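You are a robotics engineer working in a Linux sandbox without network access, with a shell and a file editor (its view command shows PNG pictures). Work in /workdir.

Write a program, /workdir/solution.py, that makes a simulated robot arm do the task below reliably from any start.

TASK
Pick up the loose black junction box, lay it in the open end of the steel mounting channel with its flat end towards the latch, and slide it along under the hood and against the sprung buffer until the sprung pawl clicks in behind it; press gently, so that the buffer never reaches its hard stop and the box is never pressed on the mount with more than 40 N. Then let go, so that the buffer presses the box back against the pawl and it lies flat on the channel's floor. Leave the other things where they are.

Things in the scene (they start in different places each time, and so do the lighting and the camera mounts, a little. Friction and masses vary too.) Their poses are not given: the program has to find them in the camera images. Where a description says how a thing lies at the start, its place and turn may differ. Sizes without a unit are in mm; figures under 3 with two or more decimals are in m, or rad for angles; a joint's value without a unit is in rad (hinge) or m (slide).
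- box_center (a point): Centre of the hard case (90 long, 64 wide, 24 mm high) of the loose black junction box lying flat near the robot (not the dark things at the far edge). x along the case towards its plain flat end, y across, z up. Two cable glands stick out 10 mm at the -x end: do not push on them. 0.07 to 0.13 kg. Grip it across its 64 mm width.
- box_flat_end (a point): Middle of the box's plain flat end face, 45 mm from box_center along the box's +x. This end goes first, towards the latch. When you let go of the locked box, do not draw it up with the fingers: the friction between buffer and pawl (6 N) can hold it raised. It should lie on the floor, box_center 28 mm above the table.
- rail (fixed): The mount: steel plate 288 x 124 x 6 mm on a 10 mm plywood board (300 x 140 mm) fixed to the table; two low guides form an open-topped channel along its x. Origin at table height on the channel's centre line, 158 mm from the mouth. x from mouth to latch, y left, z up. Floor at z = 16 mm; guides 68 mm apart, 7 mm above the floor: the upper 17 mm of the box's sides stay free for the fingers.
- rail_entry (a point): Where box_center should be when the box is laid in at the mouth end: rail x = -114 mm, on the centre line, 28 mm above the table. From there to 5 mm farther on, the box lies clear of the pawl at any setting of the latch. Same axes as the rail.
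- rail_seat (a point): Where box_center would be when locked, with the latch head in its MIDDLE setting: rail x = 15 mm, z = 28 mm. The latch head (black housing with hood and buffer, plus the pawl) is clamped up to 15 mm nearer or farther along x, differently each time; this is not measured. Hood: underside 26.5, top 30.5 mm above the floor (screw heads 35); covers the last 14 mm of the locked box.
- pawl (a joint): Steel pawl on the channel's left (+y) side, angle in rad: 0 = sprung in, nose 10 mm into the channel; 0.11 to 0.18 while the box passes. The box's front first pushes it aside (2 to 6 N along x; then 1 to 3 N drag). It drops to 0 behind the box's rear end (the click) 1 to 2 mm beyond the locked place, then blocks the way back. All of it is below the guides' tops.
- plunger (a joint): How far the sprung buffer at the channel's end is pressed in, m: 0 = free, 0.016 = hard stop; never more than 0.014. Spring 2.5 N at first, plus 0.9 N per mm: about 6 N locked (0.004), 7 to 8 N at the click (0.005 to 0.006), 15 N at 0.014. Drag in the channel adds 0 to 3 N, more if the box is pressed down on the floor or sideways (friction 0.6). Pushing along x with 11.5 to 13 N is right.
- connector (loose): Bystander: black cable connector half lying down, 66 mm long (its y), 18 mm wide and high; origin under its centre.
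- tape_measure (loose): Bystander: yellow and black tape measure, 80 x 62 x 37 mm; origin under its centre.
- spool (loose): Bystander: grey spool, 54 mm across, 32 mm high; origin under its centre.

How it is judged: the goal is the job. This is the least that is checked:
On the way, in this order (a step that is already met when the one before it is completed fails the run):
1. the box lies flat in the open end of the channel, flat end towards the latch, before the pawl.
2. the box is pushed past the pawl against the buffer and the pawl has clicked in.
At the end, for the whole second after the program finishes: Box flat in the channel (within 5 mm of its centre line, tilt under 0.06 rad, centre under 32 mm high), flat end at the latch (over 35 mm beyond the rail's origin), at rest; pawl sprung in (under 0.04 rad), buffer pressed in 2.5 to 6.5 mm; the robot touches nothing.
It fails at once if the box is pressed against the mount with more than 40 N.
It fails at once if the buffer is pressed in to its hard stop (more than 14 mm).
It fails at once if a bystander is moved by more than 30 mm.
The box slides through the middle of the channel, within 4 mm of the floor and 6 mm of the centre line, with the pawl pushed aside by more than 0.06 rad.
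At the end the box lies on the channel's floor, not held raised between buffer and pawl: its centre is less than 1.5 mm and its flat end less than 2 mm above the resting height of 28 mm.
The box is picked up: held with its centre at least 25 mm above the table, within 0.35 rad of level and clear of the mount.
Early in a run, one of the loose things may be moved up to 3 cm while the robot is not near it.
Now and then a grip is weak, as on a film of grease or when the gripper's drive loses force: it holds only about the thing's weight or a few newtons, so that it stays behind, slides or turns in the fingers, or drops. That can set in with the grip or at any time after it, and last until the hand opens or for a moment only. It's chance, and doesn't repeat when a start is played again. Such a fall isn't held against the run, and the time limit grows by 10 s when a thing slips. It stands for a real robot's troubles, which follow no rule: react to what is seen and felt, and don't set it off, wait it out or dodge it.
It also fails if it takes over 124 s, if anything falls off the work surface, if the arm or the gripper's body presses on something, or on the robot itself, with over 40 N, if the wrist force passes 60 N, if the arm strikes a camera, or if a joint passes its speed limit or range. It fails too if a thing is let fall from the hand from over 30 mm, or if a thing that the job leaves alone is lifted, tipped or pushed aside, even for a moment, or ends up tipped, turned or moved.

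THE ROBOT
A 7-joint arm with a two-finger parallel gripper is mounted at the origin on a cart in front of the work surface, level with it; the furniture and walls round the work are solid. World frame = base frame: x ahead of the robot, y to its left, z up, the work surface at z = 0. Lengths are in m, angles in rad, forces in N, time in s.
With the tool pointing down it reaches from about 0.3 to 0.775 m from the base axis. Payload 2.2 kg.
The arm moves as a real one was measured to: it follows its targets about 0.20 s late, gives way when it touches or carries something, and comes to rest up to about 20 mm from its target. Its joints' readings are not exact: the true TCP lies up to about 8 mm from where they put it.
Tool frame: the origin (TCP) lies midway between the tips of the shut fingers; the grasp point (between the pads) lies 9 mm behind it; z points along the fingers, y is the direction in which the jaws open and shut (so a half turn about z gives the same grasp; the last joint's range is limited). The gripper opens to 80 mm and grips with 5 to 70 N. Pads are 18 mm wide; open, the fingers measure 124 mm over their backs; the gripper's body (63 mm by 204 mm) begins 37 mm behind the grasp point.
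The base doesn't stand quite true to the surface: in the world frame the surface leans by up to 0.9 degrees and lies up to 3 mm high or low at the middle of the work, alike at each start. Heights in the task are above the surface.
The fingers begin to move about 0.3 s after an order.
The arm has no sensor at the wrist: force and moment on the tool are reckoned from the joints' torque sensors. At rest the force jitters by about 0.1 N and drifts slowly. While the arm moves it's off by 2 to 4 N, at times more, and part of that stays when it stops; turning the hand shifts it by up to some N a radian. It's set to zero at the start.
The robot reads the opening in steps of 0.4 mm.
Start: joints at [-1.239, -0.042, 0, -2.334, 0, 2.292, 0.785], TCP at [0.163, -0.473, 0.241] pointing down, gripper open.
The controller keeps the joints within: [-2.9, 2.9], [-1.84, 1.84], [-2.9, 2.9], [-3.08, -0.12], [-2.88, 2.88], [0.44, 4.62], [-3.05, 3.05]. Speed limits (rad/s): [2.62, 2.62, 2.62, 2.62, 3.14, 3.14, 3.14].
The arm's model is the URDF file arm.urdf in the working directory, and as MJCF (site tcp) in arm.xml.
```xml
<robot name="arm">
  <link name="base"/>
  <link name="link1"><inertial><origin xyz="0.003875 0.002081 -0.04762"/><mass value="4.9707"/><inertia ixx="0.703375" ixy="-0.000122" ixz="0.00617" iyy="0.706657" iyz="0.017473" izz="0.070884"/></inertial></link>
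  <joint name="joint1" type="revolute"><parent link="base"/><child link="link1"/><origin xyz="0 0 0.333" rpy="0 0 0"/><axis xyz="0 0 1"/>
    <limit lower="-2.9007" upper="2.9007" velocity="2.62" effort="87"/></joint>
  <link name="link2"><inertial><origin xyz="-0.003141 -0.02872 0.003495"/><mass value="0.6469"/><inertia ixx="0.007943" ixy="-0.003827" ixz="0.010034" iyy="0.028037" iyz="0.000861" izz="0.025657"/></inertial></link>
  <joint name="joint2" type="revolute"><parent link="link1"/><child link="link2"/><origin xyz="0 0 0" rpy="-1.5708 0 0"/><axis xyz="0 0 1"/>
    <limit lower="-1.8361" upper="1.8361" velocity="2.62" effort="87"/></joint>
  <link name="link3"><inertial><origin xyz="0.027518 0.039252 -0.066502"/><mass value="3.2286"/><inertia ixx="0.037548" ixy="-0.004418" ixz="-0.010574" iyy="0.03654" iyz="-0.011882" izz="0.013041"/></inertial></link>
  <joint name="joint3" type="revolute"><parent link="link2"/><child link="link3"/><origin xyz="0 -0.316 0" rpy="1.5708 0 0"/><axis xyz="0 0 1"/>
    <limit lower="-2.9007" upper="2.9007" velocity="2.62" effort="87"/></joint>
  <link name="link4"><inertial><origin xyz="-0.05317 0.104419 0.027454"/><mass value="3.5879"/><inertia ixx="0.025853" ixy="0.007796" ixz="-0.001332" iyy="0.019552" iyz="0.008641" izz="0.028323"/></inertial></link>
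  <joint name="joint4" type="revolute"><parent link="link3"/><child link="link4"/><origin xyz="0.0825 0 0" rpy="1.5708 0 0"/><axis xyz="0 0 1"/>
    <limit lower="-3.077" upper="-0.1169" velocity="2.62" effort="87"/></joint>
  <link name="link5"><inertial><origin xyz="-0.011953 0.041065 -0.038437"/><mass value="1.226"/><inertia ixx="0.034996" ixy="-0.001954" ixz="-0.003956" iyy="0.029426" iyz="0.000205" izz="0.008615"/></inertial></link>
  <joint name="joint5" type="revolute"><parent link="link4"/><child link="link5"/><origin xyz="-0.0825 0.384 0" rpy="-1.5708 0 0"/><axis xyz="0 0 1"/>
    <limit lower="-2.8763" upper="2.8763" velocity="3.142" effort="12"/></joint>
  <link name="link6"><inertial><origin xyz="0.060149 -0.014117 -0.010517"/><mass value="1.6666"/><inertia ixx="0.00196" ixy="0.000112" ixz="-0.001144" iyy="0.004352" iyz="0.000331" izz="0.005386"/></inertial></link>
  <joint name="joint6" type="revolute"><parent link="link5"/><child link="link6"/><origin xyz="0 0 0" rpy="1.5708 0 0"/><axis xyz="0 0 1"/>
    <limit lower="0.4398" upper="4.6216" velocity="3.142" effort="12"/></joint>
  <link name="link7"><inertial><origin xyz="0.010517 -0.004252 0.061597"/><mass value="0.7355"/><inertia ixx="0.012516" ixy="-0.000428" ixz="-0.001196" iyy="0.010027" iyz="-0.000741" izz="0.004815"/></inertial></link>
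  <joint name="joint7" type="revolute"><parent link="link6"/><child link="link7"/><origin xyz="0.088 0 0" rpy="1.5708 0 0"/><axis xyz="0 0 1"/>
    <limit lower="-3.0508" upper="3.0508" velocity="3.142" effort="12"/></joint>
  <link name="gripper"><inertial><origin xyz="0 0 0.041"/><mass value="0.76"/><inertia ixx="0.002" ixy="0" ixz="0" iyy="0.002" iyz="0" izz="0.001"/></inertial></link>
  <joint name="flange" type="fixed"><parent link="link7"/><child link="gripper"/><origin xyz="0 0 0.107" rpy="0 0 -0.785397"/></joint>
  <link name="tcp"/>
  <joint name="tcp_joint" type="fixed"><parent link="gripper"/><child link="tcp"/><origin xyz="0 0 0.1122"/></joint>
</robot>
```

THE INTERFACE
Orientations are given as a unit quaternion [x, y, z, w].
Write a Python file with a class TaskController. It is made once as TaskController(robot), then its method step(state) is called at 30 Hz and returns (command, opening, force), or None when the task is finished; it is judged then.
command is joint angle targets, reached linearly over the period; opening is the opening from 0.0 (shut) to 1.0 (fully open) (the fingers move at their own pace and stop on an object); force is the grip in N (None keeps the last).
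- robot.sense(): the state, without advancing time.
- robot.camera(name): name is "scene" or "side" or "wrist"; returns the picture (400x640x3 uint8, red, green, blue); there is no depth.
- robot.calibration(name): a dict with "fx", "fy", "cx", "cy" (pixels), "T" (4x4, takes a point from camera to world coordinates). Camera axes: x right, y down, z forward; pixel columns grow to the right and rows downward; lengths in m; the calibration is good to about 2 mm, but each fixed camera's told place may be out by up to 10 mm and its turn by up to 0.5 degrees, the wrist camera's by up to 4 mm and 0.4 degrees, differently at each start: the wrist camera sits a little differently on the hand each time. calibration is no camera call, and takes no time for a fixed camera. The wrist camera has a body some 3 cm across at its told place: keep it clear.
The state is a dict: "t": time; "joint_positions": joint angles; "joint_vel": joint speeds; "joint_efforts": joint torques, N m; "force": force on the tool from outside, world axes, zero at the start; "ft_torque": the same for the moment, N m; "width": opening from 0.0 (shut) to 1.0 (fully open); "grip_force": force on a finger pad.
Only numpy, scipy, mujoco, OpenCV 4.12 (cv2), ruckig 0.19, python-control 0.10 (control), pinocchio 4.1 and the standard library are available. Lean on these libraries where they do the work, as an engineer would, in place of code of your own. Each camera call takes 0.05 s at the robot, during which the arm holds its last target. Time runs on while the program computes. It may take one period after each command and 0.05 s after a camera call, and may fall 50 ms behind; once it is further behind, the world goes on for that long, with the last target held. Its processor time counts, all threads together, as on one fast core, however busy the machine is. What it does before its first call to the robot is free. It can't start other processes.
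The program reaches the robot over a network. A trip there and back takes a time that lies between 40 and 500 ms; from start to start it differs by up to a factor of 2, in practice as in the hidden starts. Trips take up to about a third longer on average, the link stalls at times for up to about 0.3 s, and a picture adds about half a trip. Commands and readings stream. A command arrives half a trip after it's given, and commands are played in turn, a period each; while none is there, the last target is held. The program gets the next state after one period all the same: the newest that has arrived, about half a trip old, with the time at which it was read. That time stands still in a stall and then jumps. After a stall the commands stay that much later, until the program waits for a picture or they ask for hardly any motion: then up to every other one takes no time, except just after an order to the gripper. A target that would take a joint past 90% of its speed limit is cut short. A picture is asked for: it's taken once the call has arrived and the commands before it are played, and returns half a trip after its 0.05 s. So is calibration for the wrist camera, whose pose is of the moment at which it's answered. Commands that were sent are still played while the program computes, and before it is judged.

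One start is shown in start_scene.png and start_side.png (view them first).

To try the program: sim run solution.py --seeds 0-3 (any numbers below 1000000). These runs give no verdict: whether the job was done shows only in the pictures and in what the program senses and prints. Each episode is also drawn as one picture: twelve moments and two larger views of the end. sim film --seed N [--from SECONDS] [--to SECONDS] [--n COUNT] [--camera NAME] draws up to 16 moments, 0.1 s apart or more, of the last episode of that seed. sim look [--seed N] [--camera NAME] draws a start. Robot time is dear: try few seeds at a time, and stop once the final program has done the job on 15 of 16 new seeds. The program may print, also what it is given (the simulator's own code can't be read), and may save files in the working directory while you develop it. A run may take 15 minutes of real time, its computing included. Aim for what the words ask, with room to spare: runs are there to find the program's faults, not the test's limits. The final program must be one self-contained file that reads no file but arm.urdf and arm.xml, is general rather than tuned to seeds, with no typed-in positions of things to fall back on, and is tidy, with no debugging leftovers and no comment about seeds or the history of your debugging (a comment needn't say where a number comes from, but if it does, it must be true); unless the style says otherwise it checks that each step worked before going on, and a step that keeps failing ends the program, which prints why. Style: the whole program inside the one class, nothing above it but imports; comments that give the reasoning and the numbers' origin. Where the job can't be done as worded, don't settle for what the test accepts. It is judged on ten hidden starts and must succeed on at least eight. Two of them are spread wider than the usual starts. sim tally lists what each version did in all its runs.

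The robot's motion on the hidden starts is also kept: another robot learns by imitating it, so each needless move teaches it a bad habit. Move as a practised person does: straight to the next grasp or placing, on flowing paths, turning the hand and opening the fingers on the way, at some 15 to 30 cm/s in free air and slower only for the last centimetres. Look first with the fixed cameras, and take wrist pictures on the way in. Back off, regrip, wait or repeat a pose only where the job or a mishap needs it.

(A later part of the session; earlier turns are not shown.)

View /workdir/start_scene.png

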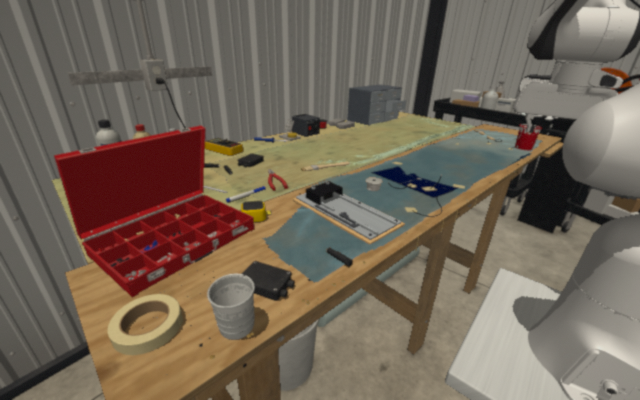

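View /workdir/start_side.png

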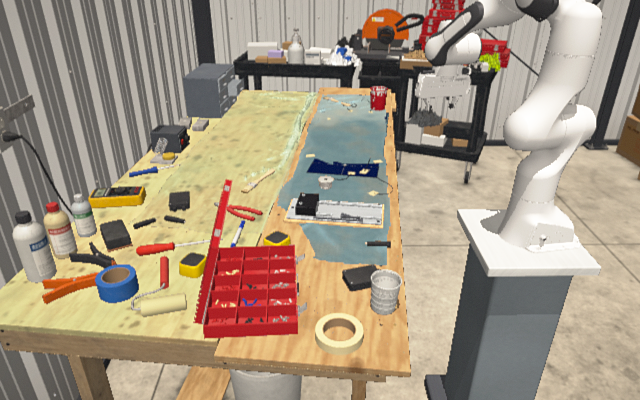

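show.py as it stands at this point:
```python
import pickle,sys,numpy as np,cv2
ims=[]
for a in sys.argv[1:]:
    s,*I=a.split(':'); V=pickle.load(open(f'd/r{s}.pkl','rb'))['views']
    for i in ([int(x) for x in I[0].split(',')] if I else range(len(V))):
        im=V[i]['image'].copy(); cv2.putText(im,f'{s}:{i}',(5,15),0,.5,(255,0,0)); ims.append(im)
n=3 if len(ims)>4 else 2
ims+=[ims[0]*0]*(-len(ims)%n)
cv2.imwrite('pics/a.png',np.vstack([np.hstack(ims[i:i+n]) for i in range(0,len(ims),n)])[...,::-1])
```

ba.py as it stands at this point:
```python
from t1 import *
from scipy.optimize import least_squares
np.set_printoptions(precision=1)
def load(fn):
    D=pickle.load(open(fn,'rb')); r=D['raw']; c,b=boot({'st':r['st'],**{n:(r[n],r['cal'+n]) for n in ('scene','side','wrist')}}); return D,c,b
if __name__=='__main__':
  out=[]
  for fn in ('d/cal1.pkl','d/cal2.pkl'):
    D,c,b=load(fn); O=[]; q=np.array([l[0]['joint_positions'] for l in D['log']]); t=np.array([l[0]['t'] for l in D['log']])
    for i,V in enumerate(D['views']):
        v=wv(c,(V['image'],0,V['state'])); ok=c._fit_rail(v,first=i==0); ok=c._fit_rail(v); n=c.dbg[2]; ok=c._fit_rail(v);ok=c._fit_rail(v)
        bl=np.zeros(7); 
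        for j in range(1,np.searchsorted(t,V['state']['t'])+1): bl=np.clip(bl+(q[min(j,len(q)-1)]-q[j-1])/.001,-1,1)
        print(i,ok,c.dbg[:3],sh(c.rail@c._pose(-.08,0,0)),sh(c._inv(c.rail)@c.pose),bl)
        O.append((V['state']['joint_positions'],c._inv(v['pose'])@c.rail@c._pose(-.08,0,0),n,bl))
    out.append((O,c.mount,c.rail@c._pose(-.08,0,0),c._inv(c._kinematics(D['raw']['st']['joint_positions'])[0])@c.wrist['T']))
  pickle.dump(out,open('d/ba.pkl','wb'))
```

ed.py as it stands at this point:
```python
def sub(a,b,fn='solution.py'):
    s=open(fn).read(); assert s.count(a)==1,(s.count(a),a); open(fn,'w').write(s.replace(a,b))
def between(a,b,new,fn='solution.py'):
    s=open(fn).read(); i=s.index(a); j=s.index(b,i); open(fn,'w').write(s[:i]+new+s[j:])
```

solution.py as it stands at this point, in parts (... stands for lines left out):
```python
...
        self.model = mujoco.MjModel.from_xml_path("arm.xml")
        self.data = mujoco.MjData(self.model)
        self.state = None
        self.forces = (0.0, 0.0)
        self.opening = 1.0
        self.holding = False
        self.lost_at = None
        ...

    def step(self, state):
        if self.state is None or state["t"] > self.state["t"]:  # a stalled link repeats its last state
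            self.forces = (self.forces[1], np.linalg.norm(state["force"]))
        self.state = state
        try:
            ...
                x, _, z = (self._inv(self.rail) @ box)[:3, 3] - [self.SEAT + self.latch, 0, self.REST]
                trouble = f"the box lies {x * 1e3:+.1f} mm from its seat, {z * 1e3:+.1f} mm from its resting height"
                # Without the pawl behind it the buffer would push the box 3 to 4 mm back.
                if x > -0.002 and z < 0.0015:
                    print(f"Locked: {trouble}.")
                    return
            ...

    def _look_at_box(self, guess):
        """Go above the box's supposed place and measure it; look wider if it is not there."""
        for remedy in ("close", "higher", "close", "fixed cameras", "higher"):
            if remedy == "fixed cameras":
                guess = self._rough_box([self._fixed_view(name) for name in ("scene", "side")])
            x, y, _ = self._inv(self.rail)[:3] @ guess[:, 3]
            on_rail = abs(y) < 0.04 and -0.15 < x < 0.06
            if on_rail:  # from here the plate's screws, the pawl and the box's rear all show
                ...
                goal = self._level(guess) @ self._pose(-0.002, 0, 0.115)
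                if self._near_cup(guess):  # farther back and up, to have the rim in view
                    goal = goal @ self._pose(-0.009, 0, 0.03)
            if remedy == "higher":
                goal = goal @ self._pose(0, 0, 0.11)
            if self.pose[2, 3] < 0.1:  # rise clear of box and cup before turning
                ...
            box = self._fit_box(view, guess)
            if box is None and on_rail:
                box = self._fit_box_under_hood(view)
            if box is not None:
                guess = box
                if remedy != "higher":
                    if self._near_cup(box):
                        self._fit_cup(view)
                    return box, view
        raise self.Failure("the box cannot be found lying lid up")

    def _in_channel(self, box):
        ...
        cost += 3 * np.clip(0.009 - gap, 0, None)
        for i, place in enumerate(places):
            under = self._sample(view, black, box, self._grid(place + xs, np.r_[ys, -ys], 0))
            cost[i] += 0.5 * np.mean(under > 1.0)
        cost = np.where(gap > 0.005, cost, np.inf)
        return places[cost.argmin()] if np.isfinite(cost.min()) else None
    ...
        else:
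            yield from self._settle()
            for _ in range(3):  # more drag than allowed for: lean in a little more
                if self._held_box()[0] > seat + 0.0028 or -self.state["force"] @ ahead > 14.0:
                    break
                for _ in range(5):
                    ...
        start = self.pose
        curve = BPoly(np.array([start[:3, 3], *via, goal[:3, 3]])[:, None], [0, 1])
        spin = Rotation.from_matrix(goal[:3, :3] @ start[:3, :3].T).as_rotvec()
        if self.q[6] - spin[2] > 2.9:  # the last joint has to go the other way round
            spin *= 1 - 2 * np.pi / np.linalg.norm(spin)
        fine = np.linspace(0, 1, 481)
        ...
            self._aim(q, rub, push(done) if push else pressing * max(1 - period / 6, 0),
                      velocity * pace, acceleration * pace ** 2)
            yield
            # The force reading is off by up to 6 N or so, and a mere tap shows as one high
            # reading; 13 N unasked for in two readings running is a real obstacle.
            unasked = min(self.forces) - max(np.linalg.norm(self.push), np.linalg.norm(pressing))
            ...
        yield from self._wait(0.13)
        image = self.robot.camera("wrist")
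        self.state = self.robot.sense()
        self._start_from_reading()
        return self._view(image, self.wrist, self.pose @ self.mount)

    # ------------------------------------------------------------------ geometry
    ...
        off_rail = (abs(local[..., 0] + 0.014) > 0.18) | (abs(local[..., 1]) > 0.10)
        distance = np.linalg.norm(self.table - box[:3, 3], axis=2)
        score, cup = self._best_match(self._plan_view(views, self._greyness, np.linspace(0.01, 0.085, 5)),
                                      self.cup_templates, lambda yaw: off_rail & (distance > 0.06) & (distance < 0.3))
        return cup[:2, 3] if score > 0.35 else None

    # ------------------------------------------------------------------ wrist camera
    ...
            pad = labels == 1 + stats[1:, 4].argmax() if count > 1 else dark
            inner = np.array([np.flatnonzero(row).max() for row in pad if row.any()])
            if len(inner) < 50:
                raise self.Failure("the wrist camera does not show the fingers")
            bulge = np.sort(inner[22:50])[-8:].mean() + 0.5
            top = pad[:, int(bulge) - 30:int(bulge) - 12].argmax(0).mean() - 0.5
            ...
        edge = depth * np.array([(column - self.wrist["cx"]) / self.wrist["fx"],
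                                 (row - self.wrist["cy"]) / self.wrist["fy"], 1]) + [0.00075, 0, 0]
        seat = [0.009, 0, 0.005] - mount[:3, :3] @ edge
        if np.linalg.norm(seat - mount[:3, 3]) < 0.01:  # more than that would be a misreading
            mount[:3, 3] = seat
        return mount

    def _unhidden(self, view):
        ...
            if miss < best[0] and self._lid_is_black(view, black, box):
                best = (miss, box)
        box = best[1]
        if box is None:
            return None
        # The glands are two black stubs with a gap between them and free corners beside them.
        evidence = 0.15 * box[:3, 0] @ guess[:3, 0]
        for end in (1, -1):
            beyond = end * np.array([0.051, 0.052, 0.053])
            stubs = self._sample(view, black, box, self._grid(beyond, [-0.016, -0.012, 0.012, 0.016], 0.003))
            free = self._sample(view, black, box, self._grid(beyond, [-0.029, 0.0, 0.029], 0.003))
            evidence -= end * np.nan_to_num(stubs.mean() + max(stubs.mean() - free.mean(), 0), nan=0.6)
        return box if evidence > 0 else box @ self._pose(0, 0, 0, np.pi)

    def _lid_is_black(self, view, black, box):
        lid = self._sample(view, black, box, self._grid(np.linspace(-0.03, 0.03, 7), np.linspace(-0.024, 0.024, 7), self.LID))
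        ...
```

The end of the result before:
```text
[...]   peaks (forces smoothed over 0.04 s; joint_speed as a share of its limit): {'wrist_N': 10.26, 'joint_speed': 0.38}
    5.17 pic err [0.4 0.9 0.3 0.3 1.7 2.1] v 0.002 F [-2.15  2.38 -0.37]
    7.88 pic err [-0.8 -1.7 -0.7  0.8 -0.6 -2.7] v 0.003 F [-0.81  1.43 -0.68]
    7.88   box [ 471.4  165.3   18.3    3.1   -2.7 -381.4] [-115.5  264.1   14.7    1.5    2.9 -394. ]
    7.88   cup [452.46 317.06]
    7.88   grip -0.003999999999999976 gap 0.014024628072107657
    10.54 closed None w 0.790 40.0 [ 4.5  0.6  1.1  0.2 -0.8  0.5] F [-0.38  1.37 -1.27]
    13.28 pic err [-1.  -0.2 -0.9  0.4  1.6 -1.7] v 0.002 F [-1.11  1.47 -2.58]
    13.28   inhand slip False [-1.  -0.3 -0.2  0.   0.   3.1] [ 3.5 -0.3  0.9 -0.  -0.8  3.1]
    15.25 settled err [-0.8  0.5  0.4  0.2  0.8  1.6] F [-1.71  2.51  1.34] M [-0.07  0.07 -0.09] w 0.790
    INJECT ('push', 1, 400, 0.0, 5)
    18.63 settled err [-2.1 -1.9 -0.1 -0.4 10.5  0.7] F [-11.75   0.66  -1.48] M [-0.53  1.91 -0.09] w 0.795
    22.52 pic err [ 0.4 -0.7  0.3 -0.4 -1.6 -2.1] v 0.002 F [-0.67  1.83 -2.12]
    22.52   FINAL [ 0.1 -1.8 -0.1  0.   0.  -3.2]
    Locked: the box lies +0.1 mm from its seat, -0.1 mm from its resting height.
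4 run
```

```bash
cd /workdir; python show.py 1:2,3,4 8:3; cat > t10.py <<'E'
from ba import *
import sys
c=TC(None)
for s in sys.argv[1:]:
    D=pickle.load(open(f'd/r{s}.pkl','rb')); L=D['log']; i=max(k for k,l in enumerate(L) if l[0]['grip_force']>3)
    print(s,*[sh(c._inv(D['rail']@c._pose(.015+D['latch'],0,.028))@c._kinematics(L[k][0]['joint_positions']+c.JOINT_OFFSETS)[0]) for k in (i-110,i-35,i-1,i+8)],L[i][0]['force'])
E
python t10.py 0 1 8 9 22 24
```

View /workdir/pics/a.png

```text
0 [-101.9   -1.4   -0.2   -1.8    2.5   -6.7] [-1.7 -2.3  0.5 -4.4  8.5 -4.5] [-5.7 -2.3 -0.3 -5.2 -2.2 -5.7] [-6.6  1.4 -1.3 -5.2 -1.4 -1.9] [-6.8 -3.7  0.3]
1 [-108.1   -1.1   -1.1   -0.1    0.1   -0.5] [-0.4 -2.1 -0.3  0.5  4.3  0.2] [-4.9 -2.1 -1.  -1.1 -6.8 -2.5] [-6.2 -1.7 -2.1 -0.7 -5.6 -2.5] [1.6 4.1 2. ]
8 [-113.2   -0.9   -1.    -0.6    0.2   16.4] [-0.1 -0.9 -0.3  1.5  8.8  0.4] [-4.3 -0.9 -0.9 -0.1 -3.2 -0.5] [-5.6 -0.8 -1.9  0.1 -2.2 -0.6] [5.  0.1 1.3]
9 [-101.8   -1.1   -0.2    0.     3.9   -4. ] [ 0.6 -1.3 -0.2 -0.5 11.9 -3.3] [-3.8 -1.3 -0.7 -2.2  0.7 -4.3] [-4.2 -1.1 -1.2 -2.2 -0.1 -3.6] [-1.5  1.3 -0.4]
22 [-105.6   -0.9    0.2    0.2    0.9   -7.2] [-0.5 -1.9  0.5  2.   9.2 -6. ] [-5.1 -2.  -0.1  0.8  2.6 -5.8] [-4.9 -2.  -0.1  0.6  1.5 -5.8] [ 0.4 -0.8  0.8]
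24 [-117.    -0.3   -0.4    0.5    1.8   -5.8] [-0.6 -2.5 -0.3  2.4 11.2 -6.9] [-4.9 -2.7 -0.8  1.5  4.3 -6.3] [-4.8 -2.7 -0.9  1.3  3.3 -6.3] [-0.3 -1.6  0.4]
```

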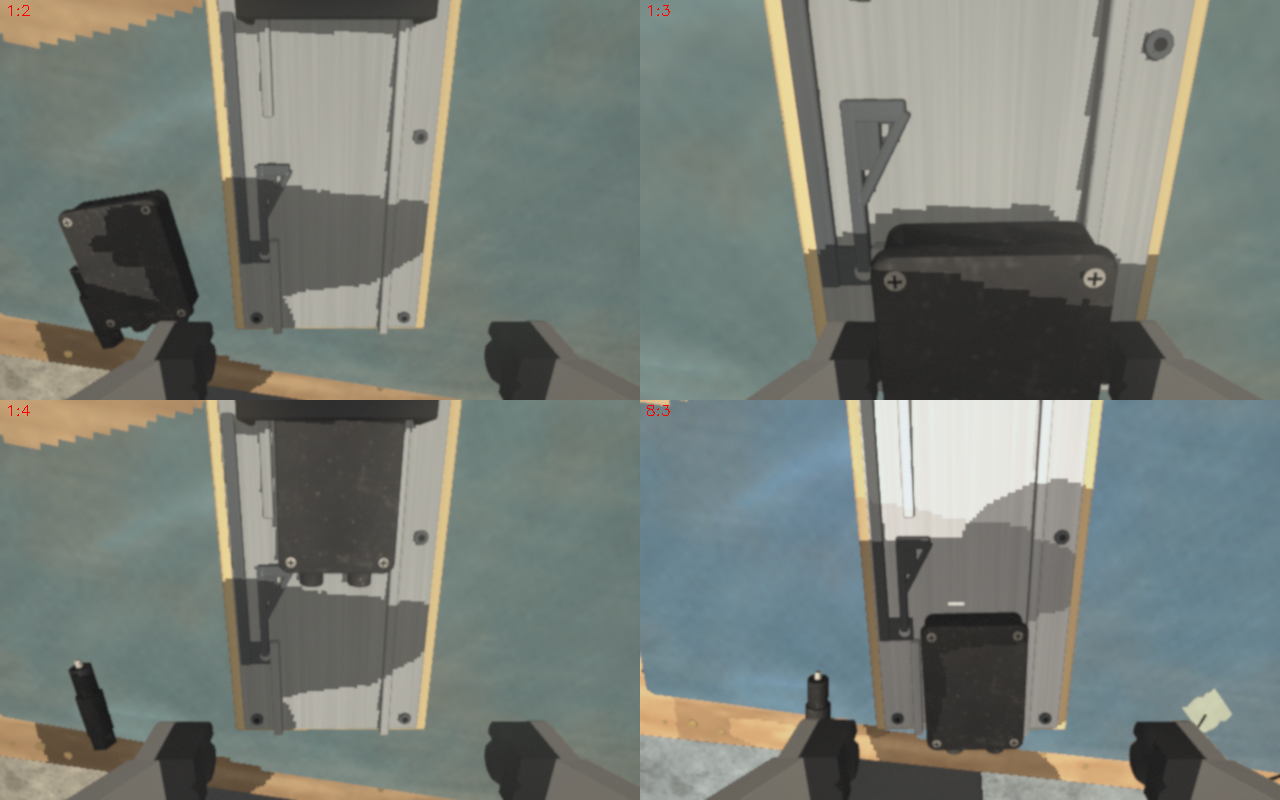

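```bash
cd /workdir; python - <<'E'
from ed import *
sub('''        for remedy in ("close", "higher", "close", "fixed cameras", "higher"):
            if remedy == "fixed cameras":
                guess = self._rough_box([self._fixed_view(name) for name in ("scene", "side")])
''','''        wide = False
        for _ in range(6):
''')
sub('if remedy == "higher":','if wide:')
between('            if box is not None:\n                guess = box','        raise self.Failure("the box cannot','''            if box is None:
                if wide:
                    guess = self._rough_box([self._fixed_view(name) for name in ("scene", "side")])
                wide = not wide
            elif wide or abs((self._inv(self.pose) @ box)[1, 3]) > 0.065:
                guess, wide = box, False  # seen at a slant, it hides what lies beside it
            else:
                if self._near_cup(box):
                    self._fit_cup(view)
                return box, view
''')
sub('cost[i] += 0.5 *','cost[i] += 1.5 *')
sub('z < 0.0015','z < 0.002')
sub('np.linalg.norm(state["force"]))','np.linalg.norm(state["force"] - self.tare))')
sub('        self.forces = (0.0, 0.0)\n','        self.forces, self.tare = (0.0, 0.0), np.zeros(3)\n')
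sub('-self.state["force"] @ ahead > 14.0','(self.tare - self.state["force"]) @ ahead > 13.0')
sub('        self._start_from_reading()\n','        self.tare = self.state["force"]  # pictures are taken in free air\n        self._start_from_reading()\n')
sub('off by up to 6 N or so','off by 4 N or more')
sub('if self.q[6] - spin[2] > 2.9','if abs(self.q[6] - spin[2]) > 2.9')
sub('                raise self.Failure("the wrist camera does not show the fingers")','                return mount')
sub('mount[:3, 3]) < 0.01:','mount[:3, 3]) < 0.008:')
sub('(distance < 0.3)','(distance < 0.42)'); sub('score > 0.35','score > 0.25')
E
cat solution.py
```

```text
import itertools

import cv2
import mujoco
import numpy as np
import ruckig
from scipy.interpolate import BPoly, make_interp_spline
from scipy.ndimage import gaussian_filter1d, map_coordinates, uniform_filter1d
from scipy.optimize import least_squares
from scipy.spatial.transform import Rotation


class TaskController:
    """Lays the junction box in the mounting channel and latches it.

    The job is one generator (_job) that yields once per control period. Poses are 4x4
    matrices, lengths are in m. The "hand" frame is the tool frame turned half about x, so
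    that its z points up: it then has the same axes as the box it holds and as the rail.
    """

    class Failure(Exception):
        """A step that keeps failing; ends the program."""

    DT = 1 / 30
    CELL = 0.005  # of the plan views made from the fixed cameras

    # The arm behaves as a spring and damper (a Cartesian one plus one per joint) against dry
    # joint friction and a small load. All were fitted to logged free moves of this arm.
    TOOL_STIFFNESS = np.repeat([416.0, 18.3], 3)
    TOOL_DAMPING = np.repeat([38.0, 2.5], 3)
    JOINT_STIFFNESS = np.array([45.8, 39.0, 47.5, 35.4, 52.8, 40.0, 16.0])
    JOINT_DAMPING = np.array([5.7, 8.5, 5.7, 7.2, 4.9, 3.5, 1.9])
    JOINT_FRICTION = np.array([0.72, 0.96, 0.76, 1.17, 1.21, 1.08, 0.50])
    JOINT_BIAS = np.array([-0.03, 0.35, 0.11, -0.10, 0.07, 0.29, -0.02])
    TOOL_SAG = 4.8
    # True joint angles less their readings, fitted to wrist pictures of the rail from many poses.
    JOINT_OFFSETS = np.array([0.0, -0.0068, 0.0041, 0.0010, 0.0246, -0.0136, -0.0147])
    TOOL_TO_HAND = np.diag([1.0, -1.0, -1.0, 1.0])

    # Rail frame. Floor, resting height and seat are the task's; the entry is 1 mm into the span
    # it gives. Screws and washers (latch in its middle setting) were measured in wrist pictures.
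    FLOOR = 0.016
    REST = 0.028
    HOVER = REST + 0.020  # the box's underside 13 mm above the guides
    ENTRY = -0.113
    SEAT = 0.015
    HOOD_WASHERS = np.array([[0.0943, 0.028, 0.051], [0.0943, -0.028, 0.051]])
    PLATE_SCREWS = np.array([[-0.148, 0.052, 0.02], [-0.148, -0.052, 0.02], [-0.02, -0.052, 0.02]])

    # Box frame; the lid's four bright screws, measured in wrist pictures, front pair first.
    SCREW_X, SCREW_Y, LID = 0.038, 0.0251, 0.0135
    LID_SCREWS = np.array([[1, 1, 1], [1, -1, 1], [-1, -1, 1], [-1, 1, 1]]) * [SCREW_X, SCREW_Y, LID]

    # The grey cup on the bench is solid and taller than the gripper's body is high at a grasp.
    # Its size was measured in wrist pictures and by touch; its place is found in each run.
    CUP_RADIUS = 0.036
    CUP_HEIGHT = 0.090

    # Grip places along the box. The fingertips go 1 mm below its centre, 4 mm above the guides.
    # Ahead of GRIP_FOREMOST the fingers would meet the hood: 31 mm to its edge, less 11 mm of
    # finger and 10 mm for pressing past the locked place.
    GRIP_BEST = -0.004
    GRIP_FOREMOST = 0.010
    GRIP_HEIGHT = -0.001
    GRIP_FORCE = 40.0

    def __init__(self, robot):
        cv2.setNumThreads(1)
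        self.robot = robot
        self.model = mujoco.MjModel.from_xml_path("arm.xml")
        self.data = mujoco.MjData(self.model)
        self.state = None
        self.forces, self.tare = (0.0, 0.0), np.zeros(3)
        self.opening = 1.0
        self.holding = False
        self.lost_at = None
        self.laid = False
        self.latch = None
        self.table = self._grid(np.arange(0.24, 0.88, self.CELL), np.arange(-0.64, 0.64, self.CELL), 0)
        self.rail_templates = self._templates(self._rail_shape, 0.2, np.arange(0, 360, 7.5))
        self.box_templates = self._templates(self._box_shape, 0.1, np.arange(-90, 90, 7.5))
        self.cup_templates = self._templates(self._cup_shape, 0.07, [0])
        self.socket = self._ring_kernel(bright=[(0.003, 0.007)], dark=[(0, 0.0022)])
        self.washer = self._ring_kernel(bright=[(0.0025, 0.0047)], dark=[(0, 0.0018), (0.0058, 0.0075)])
        self.script = self._job()

    def step(self, state):
        if self.state is None or state["t"] > self.state["t"]:  # a stalled link repeats its last state
            self.forces = (self.forces[1], np.linalg.norm(state["force"] - self.tare))
        self.state = state
        try:
            next(self.script)
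        except StopIteration:
            return None
        except self.Failure as why:
            print(f"Stopped at {state['t']:.1f} s: {why}")
            return None
        return self.command, self.opening, self.GRIP_FORCE

    # ------------------------------------------------------------------ the job

    def _job(self):
        """Look, grip, lay, push, let go; the next look either confirms the job or restarts it."""
        self._aim(self._joints(), np.zeros(7), np.zeros(3))
        box = self._first_look()
        yield from self._look_at_rail()
        trouble = None
        for _ in range(7):
            box, view = yield from self._look_at_box(box)
            inside = self._in_channel(box)
            if inside:
                x, _, z = (self._inv(self.rail) @ box)[:3, 3] - [self.SEAT + self.latch, 0, self.REST]
                trouble = f"the box lies {x * 1e3:+.1f} mm from its seat, {z * 1e3:+.1f} mm from its resting height"
                # Without the pawl behind it the buffer would push the box 3 to 4 mm back.
                if x > -0.002 and z < 0.002:
                    print(f"Locked: {trouble}.")
                    return
            if trouble:
                print(f"Going on at {self.state['t']:.1f} s: {trouble}")
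            if self.state["t"] > 100:  # a further round would not fit in the time limit
                break
            place = self._choose_grip(box, view, inside)
            if place is None:
                box = yield from self._nudge(box)
                trouble = "the box had to be pushed clear of the cup"
                continue
            trouble = yield from self._grasp(box, place)
            if not inside:
                trouble = trouble or (yield from self._carry()) or (yield from self._lay())
            trouble = trouble or (yield from self._push_home())
            if self.holding:  # the box is, or has fallen, about here
                box = (self.lost_at if self._box_gone() else self._hand()) @ self.box_in_hand
                box[2, 3] = self.rail[2, 3] + 0.02
            yield from self._let_go()
        raise self.Failure(f"out of tries: {trouble}")

    def _first_look(self):
        """Rough places of rail, box and cup, and the wrist camera's true seat on the hand."""
        views = [self._fixed_view(name) for name in ("scene", "side")]
        self.wrist = self.robot.calibration("wrist")
        self.mount = self._seat_camera(self.robot.camera("wrist"))
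        self.bench = self._bench(views)
        self.rail = self._rough_rail(views)
        box = self._rough_box(views)
        self.cup = self._rough_cup(views, box)
        return box

    def _look_at_rail(self):
        """The way to the box leads over the rail: measure it and the latch's setting there."""
        for height in (0.25, 0.29):  # tipped to look ahead, the camera sees from mouth to hood
            yield from self._move(self.rail @ self._pose(-0.01, 0, height, pitch=-0.15))
            view = yield from self._wrist_view()
            if self._fit_rail(view, first=True):
                return
        raise self.Failure("the rail cannot be made out in the wrist picture")

    def _look_at_box(self, guess):
        """Go above the box's supposed place and measure it; look wider if it is not there."""
        wide = False
        for _ in range(6):
            x, y, _ = self._inv(self.rail)[:3] @ guess[:, 3]
            on_rail = abs(y) < 0.04 and -0.15 < x < 0.06
            if on_rail:  # from here the plate's screws, the pawl and the box's rear all show
                goal = self.rail @ self._pose(-0.055, 0, 0.15)
            else:
                goal = self._level(guess) @ self._pose(-0.002, 0, 0.115)
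                if self._near_cup(guess):  # farther back and up, to have the rim in view
                    goal = goal @ self._pose(-0.009, 0, 0.03)
            if wide:
                goal = goal @ self._pose(0, 0, 0.11)
            if self.pose[2, 3] < 0.1:  # rise clear of box and cup before turning
                self.opening = 1.0
                rise = self.pose[:3, 3] + [0, 0, 0.1 - self.pose[2, 3]]
                yield from self._move(goal, via=[rise], turn=(0.4, 1))
            else:
                yield from self._move(goal)
            view = yield from self._wrist_view()
            if on_rail:
                self._fit_rail(view)
            box = self._fit_box(view, guess)
            if box is None and on_rail:
                box = self._fit_box_under_hood(view)
            if box is None:
                if wide:
                    guess = self._rough_box([self._fixed_view(name) for name in ("scene", "side")])
                wide = not wide
            elif wide or abs((self._inv(self.pose) @ box)[1, 3]) > 0.065:
                guess, wide = box, False  # seen at a slant, it hides what lies beside it
            else:
                if self._near_cup(box):
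                    self._fit_cup(view)
                return box, view
        raise self.Failure("the box cannot be found lying lid up")

    def _in_channel(self, box):
        """Whether the box lies between the guides, having come in at the open end."""
        at = self._inv(self.rail) @ box
        inside = abs(at[1, 3]) < 0.005 and abs(at[2, 3] - self.REST) < 0.005 and at[0, 0] > 0.997
        return inside and -0.122 < at[0, 3] < (0.04 if self.laid else -0.106)

    def _cup_gap(self, box, place, aside=0.0):
        """Room between the cup's rim and the gripper's body (63 x 204 mm) at a grip."""
        if self.cup is None:
            return np.inf
        x, y, _ = self._inv(self._level(box))[:3] @ [*self.cup, 0, 1]
        return np.hypot(np.maximum(abs(x - place) - 0.0315, 0), max(abs(y) + aside - 0.102, 0)) - self.CUP_RADIUS

    def _choose_grip(self, box, view, inside):
        """The place along the box to grip, or None if the cup is in the way everywhere."""
        if inside:
            return self.GRIP_BEST
        places = np.arange(-0.030, 0.0345, 0.002)
        gap = self._cup_gap(box, places)
        # Costs are in m off the best place. Something black under a fingertip is the connector.
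        xs, ys = np.arange(-0.012, 0.0125, 0.002), np.arange(0.040, 0.0585, 0.002)
        black = self._blackness(view["image"])
        cost = abs(places - self.GRIP_BEST) + 0.05 * (places > self.GRIP_FOREMOST + 1e-6)
        cost += 3 * np.clip(0.009 - gap, 0, None)
        for i, place in enumerate(places):
            under = self._sample(view, black, box, self._grid(place + xs, np.r_[ys, -ys], 0))
            cost[i] += 1.5 * np.mean(under > 1.0)
        cost = np.where(gap > 0.005, cost, np.inf)
        return places[cost.argmin()] if np.isfinite(cost.min()) else None

    def _nudge(self, box):
        """Push the box sideways off the cup with shut fingers, just far enough for a grip."""
        level = self._level(box)
        cup = (self._inv(level) @ [*self.cup, 0, 1])[1]
        side = np.sign(cup)
        way = next(d for d in np.arange(0.004, 0.15, 0.002) if self._cup_gap(box, self.GRIP_BEST, d) > 0.011)
        # A quarter turn puts the body's narrow side to the cup, and the hand leans away from it
        # as far as need be. The fingers (18 mm wide) come down 3.5 mm clear of the lid's edge.
        for lean in np.radians(np.arange(0, 26, 5)):
            offset = 0.0355 + 0.009 / np.cos(lean) + 0.010 * np.tan(lean)
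            room = abs(cup) - self.CUP_RADIUS - (offset + 0.0315 * np.cos(lean) - 0.046 * np.sin(lean))
            if room > 0.007:
                break
        if room < 0:
            raise self.Failure("no room for the hand between box and cup")
        start = level @ self._pose(0, side * offset, 0.002, yaw=side * np.pi / 2, pitch=-lean)
        self.opening = 0.0
        above = start[:3, 3] + [0, 0, 0.11]
        yield from self._move(start, via=[above, above], turn=(0, 0.6))
        shift = self._pose(*(-side * way * level[:3, 1]))
        yield from self._move(self._pose(*(-side * 0.0035 * level[:3, 1])) @ shift @ start, speed=0.06)
        return shift @ box

    def _grasp(self, box, place):
        """Come down over the box and grip it. Like the steps below, returns None or the trouble."""
        goal = box @ self._pose(place, 0, self.GRIP_HEIGHT)
        above = goal[:3, 3] + goal[:3, 2] * 0.75 * (self.pose[2, 3] - goal[2, 3])
        if not (yield from self._move(goal, via=[above, above], turn=(0, 0.55), speed=0.2, brake=0.3)):
            return "the hand met something on its way down"
        return (yield from self._close_on(box))

    def _close_on(self, box):
        for attempt in range(2):
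            if attempt:
                print("The grip feels weak: taking it again.")
                yield from self._let_go()
            self.opening = 0.0
            yield from self._wait(1.8, until=lambda: self._grip_firm() or self.state["width"] < 0.6)
            if not 0.74 < self.state["width"] < 0.86:  # 64 mm is 0.8
                return "the fingers did not close on the box"
            if self._grip_firm():
                break
        # The pads centre and square the box; its place along them and its pitch remain.
        seen = self._inv(self._hand()) @ box
        self.box_in_hand = self._pose(seen[0, 3], 0, seen[2, 3], pitch=-np.arcsin(seen[2, 0]))
        self.holding = True
        return None

    def _carry(self):
        """Lift the box and bring it over the open end, high enough to clear connector and mount."""
        start = self.pose
        # Rise at a slant: away from the cup, else backwards, as the organiser's catches overhang.
        away = start[:2, 3] - self.cup if self._near_cup(start, 0.16) else -start[:2, 0]
        lift = start[:3, 3] + [*(0.012 * away / np.linalg.norm(away)), max(0.075 - start[2, 3], 0.03)]
        goal = self._hand_for(self.ENTRY, 0, self.HOVER)
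        if (yield from self._move(goal, via=[lift, lift, goal[:3, 3] + [0, 0, 0.03]], turn=(0.15, 0.85))):
            return None
        if self._box_gone():
            return "the box was lost on the way"
        # Opening here would drop it, so put it back where there was room for it.
        yield from self._move(start, via=[lift, lift] if self.pose[2, 3] > 0.05 else [], turn=(0, 0.6), speed=0.1)
        return "the box met something on the way"

    def _lay(self):
        """Measure box and channel in one picture, then lower the box between the guides."""
        for attempt in range(3):
            if attempt:
                print("The box came down on a guide: lifting it again.")
                yield from self._move(self._hand_for(self.ENTRY, 0, self.HOVER), speed=0.1)
            view = yield from self._wrist_view()
            if self._box_gone():
< truncated lines 296-769 >
..., log_grey, first) @ pivot, np.zeros(6)

        def posed(change):
            return self._shifted(start, change) @ self._inv(pivot)

        for reach in (0.004, 0.002, 0.0012):
            points, pixels = self._rail_edges(view, warm, posed(change), reach)
            screws, spots = self._plate_screws(view, log_grey, posed(change), 2 * reach)

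            def misses(change):
                rail = posed(change)
                base = self._project(view, rail, points)
                line = self._project(view, rail, points + [0.01, 0, 0]) - base
                across = ((pixels - base) * line[:, ::-1]) @ [1, -1] / np.linalg.norm(line, axis=1)
                return np.r_[across, 2 * (self._project(view, rail, screws) - spots).ravel(), change / trust]

            fit = least_squares(misses, change, loss="soft_l1", f_scale=0.7, x_scale=trust, ftol=1e-3)
            change = fit.x
        good = np.sum(abs(fit.fun[:len(points)]) < 1.0)
        if good < max(15, 0.5 * len(points)) or (first and len(screws) < 2):
            return False
        self.rail = posed(change)
        if first:
            self.latch = self._find_latch(view, log_grey)
        return self.latch is not None

    def _align_rail(self, view, warm, log_grey, wide):
        """Search sideways and in yaw for the plate's two long edges, and along for its screws."""
        span, turn = (40, 0.22) if wide else (9, 0.02)  # mm and rad
        strip = self._grid(np.arange(-0.08, 0.085, 0.004), np.arange(-span - 68, span + 68.5) * 1e-3, 0.015)
        best = (-np.inf, None)
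        for yaw in np.arange(-turn, turn + 1e-6, 0.01):
            middle = self.rail @ self._pose(-0.07, 0, 0, yaw)
            slope = gaussian_filter1d(self._mean(np.diff(self._sample(view, warm, middle, strip), axis=0), 1), 1.5)
            left, right = slope[130:130 + 2 * span], -slope[6:6 + 2 * span]  # 124 mm apart
            score = np.clip(left, 0, None) * np.clip(right, 0, None)
            if score.max() > best[0]:
                best = (score.max(), middle @ self._pose(0.07, (score.argmax() - span + 0.5) * 1e-3, 0))
        rail = best[1]
        if wide:
            shifts = np.arange(-0.045, 0.045, 0.0005)
            score = sum(self._respond(view, log_grey, rail, screw, shifts, 0.003, self.socket).max(0)
                        for screw in self.PLATE_SCREWS)
            rail = rail @ self._pose(shifts[score.argmax()], 0, 0)
        return rail

    @staticmethod
    def _ring_kernel(bright, dark):
        """Contrast between two sets of rings, each given as (inner, outer) radii, at 0.5 mm."""
        radius = np.hypot(*np.mgrid[-15:16, -15:16]) * 0.0005
        areas = [sum((radius >= inner) & (radius <= outer) for inner, outer in rings) for rings in (bright, dark)]
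        return (areas[0] / areas[0].sum() - areas[1] / areas[1].sum()).astype(np.float32)

    def _respond(self, view, log_grey, rail, point, xs, reach, kernel):
        """The kernel's response at offsets xs (0.5 mm steps) and up to reach aside from point."""
        aside = round(reach / 0.0005) + 15
        grid = self._grid(xs[0] + np.arange(-15, len(xs) + 15) * 0.0005, np.arange(-aside, aside + 1) * 0.0005, 0)
        patch = self._sample(view, log_grey, rail, grid + point)
        seen = cv2.erode(np.isfinite(patch).astype(np.uint8), np.ones(kernel.shape))
        return (cv2.filter2D(np.nan_to_num(patch), -1, kernel) * seen)[15:-15, 15:-15]

    def _plate_screws(self, view, log_grey, rail, reach):
        """The plate's screws that can be made out, and their pixels."""
        offsets = np.arange(-round(reach / 0.0005), round(reach / 0.0005) + 1) * 0.0005
        screws, pixels = [], []
        for screw in self.PLATE_SCREWS:
            response = self._respond(view, log_grey, rail, screw, offsets, reach, self.socket)
            if response.max() > 0.15 and response.all():
                weight = np.clip(response - 0.8 * response.max(), 0, None)
                centre = np.average(self._grid(offsets, offsets, 0).reshape(-1, 3), 0, weight.ravel())
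                screws.append(screw)
                pixels.append(self._project(view, rail, screw + centre))
        return np.reshape(screws, (-1, 3)), np.reshape(pixels, (-1, 2))

    def _find_latch(self, view, log_grey):
        """The latch's setting from the two bright washers on its black hood, or None."""
        shifts = np.arange(-0.02, 0.02, 0.0005)
        score = np.min([self._respond(view, log_grey, self.rail, washer, shifts, 0.002, self.washer).max(0)
                        for washer in self.HOOD_WASHERS], 0)
        if score.max() < 0.2:
            return None
        return np.average(shifts, weights=np.clip(score - 0.8 * score.max(), 0, None))

    def _rail_edges(self, view, warm, rail, reach):
        """Points on the long edges of plate and board, and the pixels those edges are seen at."""
        camera = self._inv(rail)[:3] @ view["pose"][:, 3]
        edges = []  # y, z, and the direction in y that leads onto the plywood
        for side in (1, -1):
            # The outline is a slab's upper edge, unless the camera sees the slab's side.
            edges.append((0.070 * side, 0.010 if camera[1] * side < 0.070 else 0.0, -side))
            # On the left the latch's bar (out to 59 mm, 7 mm high) may hide the plate's edge.
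            if side < 0 or (0.059 - camera[1]) * 0.007 / (camera[2] - 0.023) < 0.002:
                edges.append((0.062 * side, self.FLOOR if camera[1] * side < 0.062 else 0.010, side))
        xs = np.arange(-0.152, 0.024, 0.008)
        offsets = np.arange(-reach - 0.001, reach + 0.001, 0.0001)
        found = []
        for y, z, towards in edges:
            scans = self._grid(np.add.outer(xs, np.linspace(-0.003, 0.003, 5)).ravel(), y + towards * offsets, z)
            values = self._sample(view, warm, rail, scans).reshape(len(offsets), len(xs), 5).mean(2)
            for x, slope in zip(xs, gaussian_filter1d(values.T, 4, order=1, mode="nearest")):
                if np.isfinite(slope).all() and slope.max() > 0.5 and 5 < slope.argmax() < len(offsets) - 6:
                    seen = self._project(view, rail, np.array([x, y + towards * offsets[slope.argmax()], z]))
                    found.append([x, y, z, *seen])
        return np.hsplit(np.reshape(found, (-1, 5)), [3])

    def _screw_heads(self, view, near):
        """Pixels of the round bright spots that have a lid screw's size (6 mm) at the point near."""
        radius = 0.003 * view["focus"][0] / (self._inv(view["pose"]) @ [*near, 1])[2]
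        log_grey = cv2.morphologyEx(np.log(view["image"].mean(2) + 5), cv2.MORPH_CLOSE,  # fills the cross slots
                                    np.ones((2 * round(0.25 * radius) + 1,) * 2))
        log_grey = cv2.GaussianBlur(log_grey, (0, 0), 0.08 * radius)
        # Glints and shadows would pull a centroid, so go by the outline: first count the
        # directions in which it gets darker one radius out, then fit an ellipse.
        smooth = cv2.GaussianBlur(log_grey, (0, 0), 0.12 * radius)
        slope_y, slope_x = np.gradient(smooth * radius)
        rays = np.exp(2j * np.pi * np.arange(32) / 32)
        votes = np.zeros_like(smooth)
        for ray in rays[::2]:
            darker = np.clip(cv2.addWeighted(slope_x, -ray.real, slope_y, -ray.imag, 0), 0, 0.5)
            votes += np.roll(darker, (-round(radius * ray.imag), -round(radius * ray.real)), (0, 1))
        votes = cv2.GaussianBlur(votes, (0, 0), 0.35 * radius)
        rows, columns = np.nonzero((votes == cv2.dilate(votes, np.ones((2 * int(radius) + 1,) * 2))) & (votes > 2.5))
        centres = columns + 1j * rows
        harmonics = np.c_[np.ones(32), rays.real, rays.imag, (rays ** 2).real, (rays ** 2).imag]
        radii = np.arange(0.64, 1.45, 0.04) * radius
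        for _ in range(3):
            scans = centres[:, None, None] + rays[:, None] * radii
            values = map_coordinates(log_grey, [scans.imag, scans.real], order=1, mode="nearest")
            drop = -gaussian_filter1d(values, 2, order=1, mode="nearest")
            outline = radii[drop.argmax(2)]
            weight = crisp = drop.max(2) > 0.012
            for _ in range(5):
                weighted = harmonics.T * (weight[:, None] + 1e-3)
                shape = np.linalg.solve(weighted @ harmonics, weighted @ outline[..., None])[..., 0]
                miss = abs(outline - shape @ harmonics.T) / (0.05 * radius + 0.25)
                weight = crisp / (1 + miss ** 4)
            centres = centres + shape[:, 1] + 1j * shape[:, 2]
        roundness = weight.mean(1) * (np.hypot(shape[:, 3], shape[:, 4]) < 0.22 * shape[:, 0])
        centres = centres[np.argsort(-roundness)[:min(14, np.sum(roundness > 0.7))]]
        return np.c_[centres.real, centres.imag]

    def _fit_box(self, view, guess):
        """The box's pose from its four lid screws, or None."""
        plane = self._level(guess)
        pixels = self._screw_heads(view, plane[:3] @ [0, 0, self.LID, 1])
        spots = self._cast(view, plane, pixels, self.LID)[:, :2] @ [1, 1j]
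        black = self._blackness(view["image"])
        best = (1.5, None)  # worst miss allowed, in pixels
        for front, rear in itertools.permutations(range(len(spots)), 2):
            side = spots[front] - spots[rear]
            if not 0.06 < abs(side) < 0.1:
                continue
            off = abs(spots[[front, rear], None] - 1j * side * 2 / 3 - spots)
            corners = [front, *off.argmin(1), rear]
            if off.min(1).max() > 0.011 or front > corners[2]:  # each rectangle only once
                continue
            centre = spots[corners].mean()
            start = plane @ self._pose(centre.real, centre.imag, 0, np.angle(side))
            for tilt in (0.01, 0.5):  # it lies flat, unless it fell on something
                fit = least_squares(
                    lambda c: np.r_[(self._project(view, self._shifted(start, c), self.LID_SCREWS) - pixels[corners]).ravel(),
                                    0.4 * c[3:5] / tilt], np.zeros(6), x_scale=[0.001] * 3 + [0.01] * 3, ftol=1e-4)
                box, miss = self._shifted(start, fit.x), abs(fit.fun).max()
                if miss < 1.0:
                    break
            if miss < best[0] and self._lid_is_black(view, black, box):
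                best = (miss, box)
        box = best[1]
        if box is None:
            return None
        # The glands are two black stubs with a gap between them and free corners beside them.
        evidence = 0.15 * box[:3, 0] @ guess[:3, 0]
        for end in (1, -1):
            beyond = end * np.array([0.051, 0.052, 0.053])
            stubs = self._sample(view, black, box, self._grid(beyond, [-0.016, -0.012, 0.012, 0.016], 0.003))
            free = self._sample(view, black, box, self._grid(beyond, [-0.029, 0.0, 0.029], 0.003))
            evidence -= end * np.nan_to_num(stubs.mean() + max(stubs.mean() - free.mean(), 0), nan=0.6)
        return box if evidence > 0 else box @ self._pose(0, 0, 0, np.pi)

    def _lid_is_black(self, view, black, box):
        lid = self._sample(view, black, box, self._grid(np.linspace(-0.03, 0.03, 7), np.linspace(-0.024, 0.024, 7), self.LID))
        return np.sum(lid > 0.15) > 0.8 * np.isfinite(lid).sum()

    def _screw_pairs(self, view, frame, pixels):
        """Middles and yaws, in frame, of the spots that pair up as screws across the lid.

        The two are taken to be equally high in frame; their spacing gives that height.
        """
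        camera = self._inv(frame)[:3] @ view["pose"][:, 3]
        rays = self._cast(view, frame, pixels, camera[2] - 1) - camera
        for left, right in itertools.permutations(rays, 2):
            across = left - right
            if across[1] > 12 * abs(across[0]):
                yield camera + (left + right) * self.SCREW_Y / np.linalg.norm(across), -np.arctan2(across[0], across[1])

    def _fit_box_under_hood(self, view):
        """The box's pose in the channel from its rear screws alone, or None."""
        pixels = self._screw_heads(view, self.rail[:3] @ [-0.02, 0, 0.04, 1])
        for middle, yaw in self._screw_pairs(view, self.rail, pixels):
            box = self.rail @ self._pose(*middle, yaw) @ self._pose(self.SCREW_X, 0, -self.LID)
            off_seat = self._inv(self.rail)[:3] @ box[:, 3] - [self.SEAT + self.latch, 0, self.REST]
            if np.all(abs(off_seat) < [0.025, 0.004, 0.007]) and self._lid_is_black(view, self._blackness(view["image"]), box):
                return box
        return None

    def _fit_box_in_hand(self, view):
        """Update the held box's pose from its front screws; True if it has slipped."""
        box = self.pose @ self.box_in_hand
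        front = self.LID_SCREWS[:2].mean(0)
        pixels = self._screw_heads(view, box[:3] @ [*front, 1])
        # However it slips, the pads keep the box centred and square.
        pairs = [(middle - front, yaw) for middle, yaw in self._screw_pairs(view, box, pixels)
                 if abs(middle[1]) < 0.002 and abs(yaw) < 0.03 and np.linalg.norm(middle - front) < 0.03]
        if not pairs:
            return True
        moved, yaw = min(pairs, key=lambda pair: np.linalg.norm(pair[0]))
        slipped = np.linalg.norm(moved) > 0.004
        if slipped:  # slid or turned: either way its lowest edge is about that much lower
            moved[2] = -abs(moved[2])
        self.box_in_hand = self.box_in_hand @ self._pose(*(front + moved), yaw) @ self._pose(*-front)
        return slipped

    def _fit_cup(self, view):
        """Move the cup's place to the circle of its rim, if enough of that is in the picture."""
        log_grey = cv2.GaussianBlur(np.log(view["image"].mean(2) + 5), (0, 0), 0.8) * self._unhidden(view)
        centre = self._level(self._pose(*self.cup, 0))
        centre = centre @ self._pose(0, 0, -(self._inv(self.rail) @ centre)[2, 3])  # on the table
        cells = np.arange(-64, 65) * 0.001
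        plan = self._sample(view, log_grey, centre, self._grid(cells, cells, self.CUP_HEIGHT))
        slope_y, slope_x = np.gradient(plan)
        score, seen = 0, 0
        for angle in np.linspace(0, 2 * np.pi, 90, endpoint=False):
            outward = np.array([np.cos(angle), np.sin(angle)])
            column, row = np.round(40 + 1e3 * (self.CUP_RADIUS - 0.001) * outward).astype(int)
            window = np.s_[row:row + 49, column:column + 49]
            radial = abs(slope_x[window] * outward[0] + slope_y[window] * outward[1])
            crosswise = abs(slope_x[window] * outward[1] - slope_y[window] * outward[0])
            score = score + np.nan_to_num(np.clip(radial - crosswise, 0, 0.08))
            seen = seen + np.isfinite(radial)
        score = cv2.GaussianBlur(score / np.maximum(seen, 45), (0, 0), 1)
        row, column = np.unravel_index(score.argmax(), score.shape)
        if score.max() > 0.02:
            self.cup = (centre @ [(column - 24) * 1e-3, (row - 24) * 1e-3, self.CUP_HEIGHT, 1])[:2]
```

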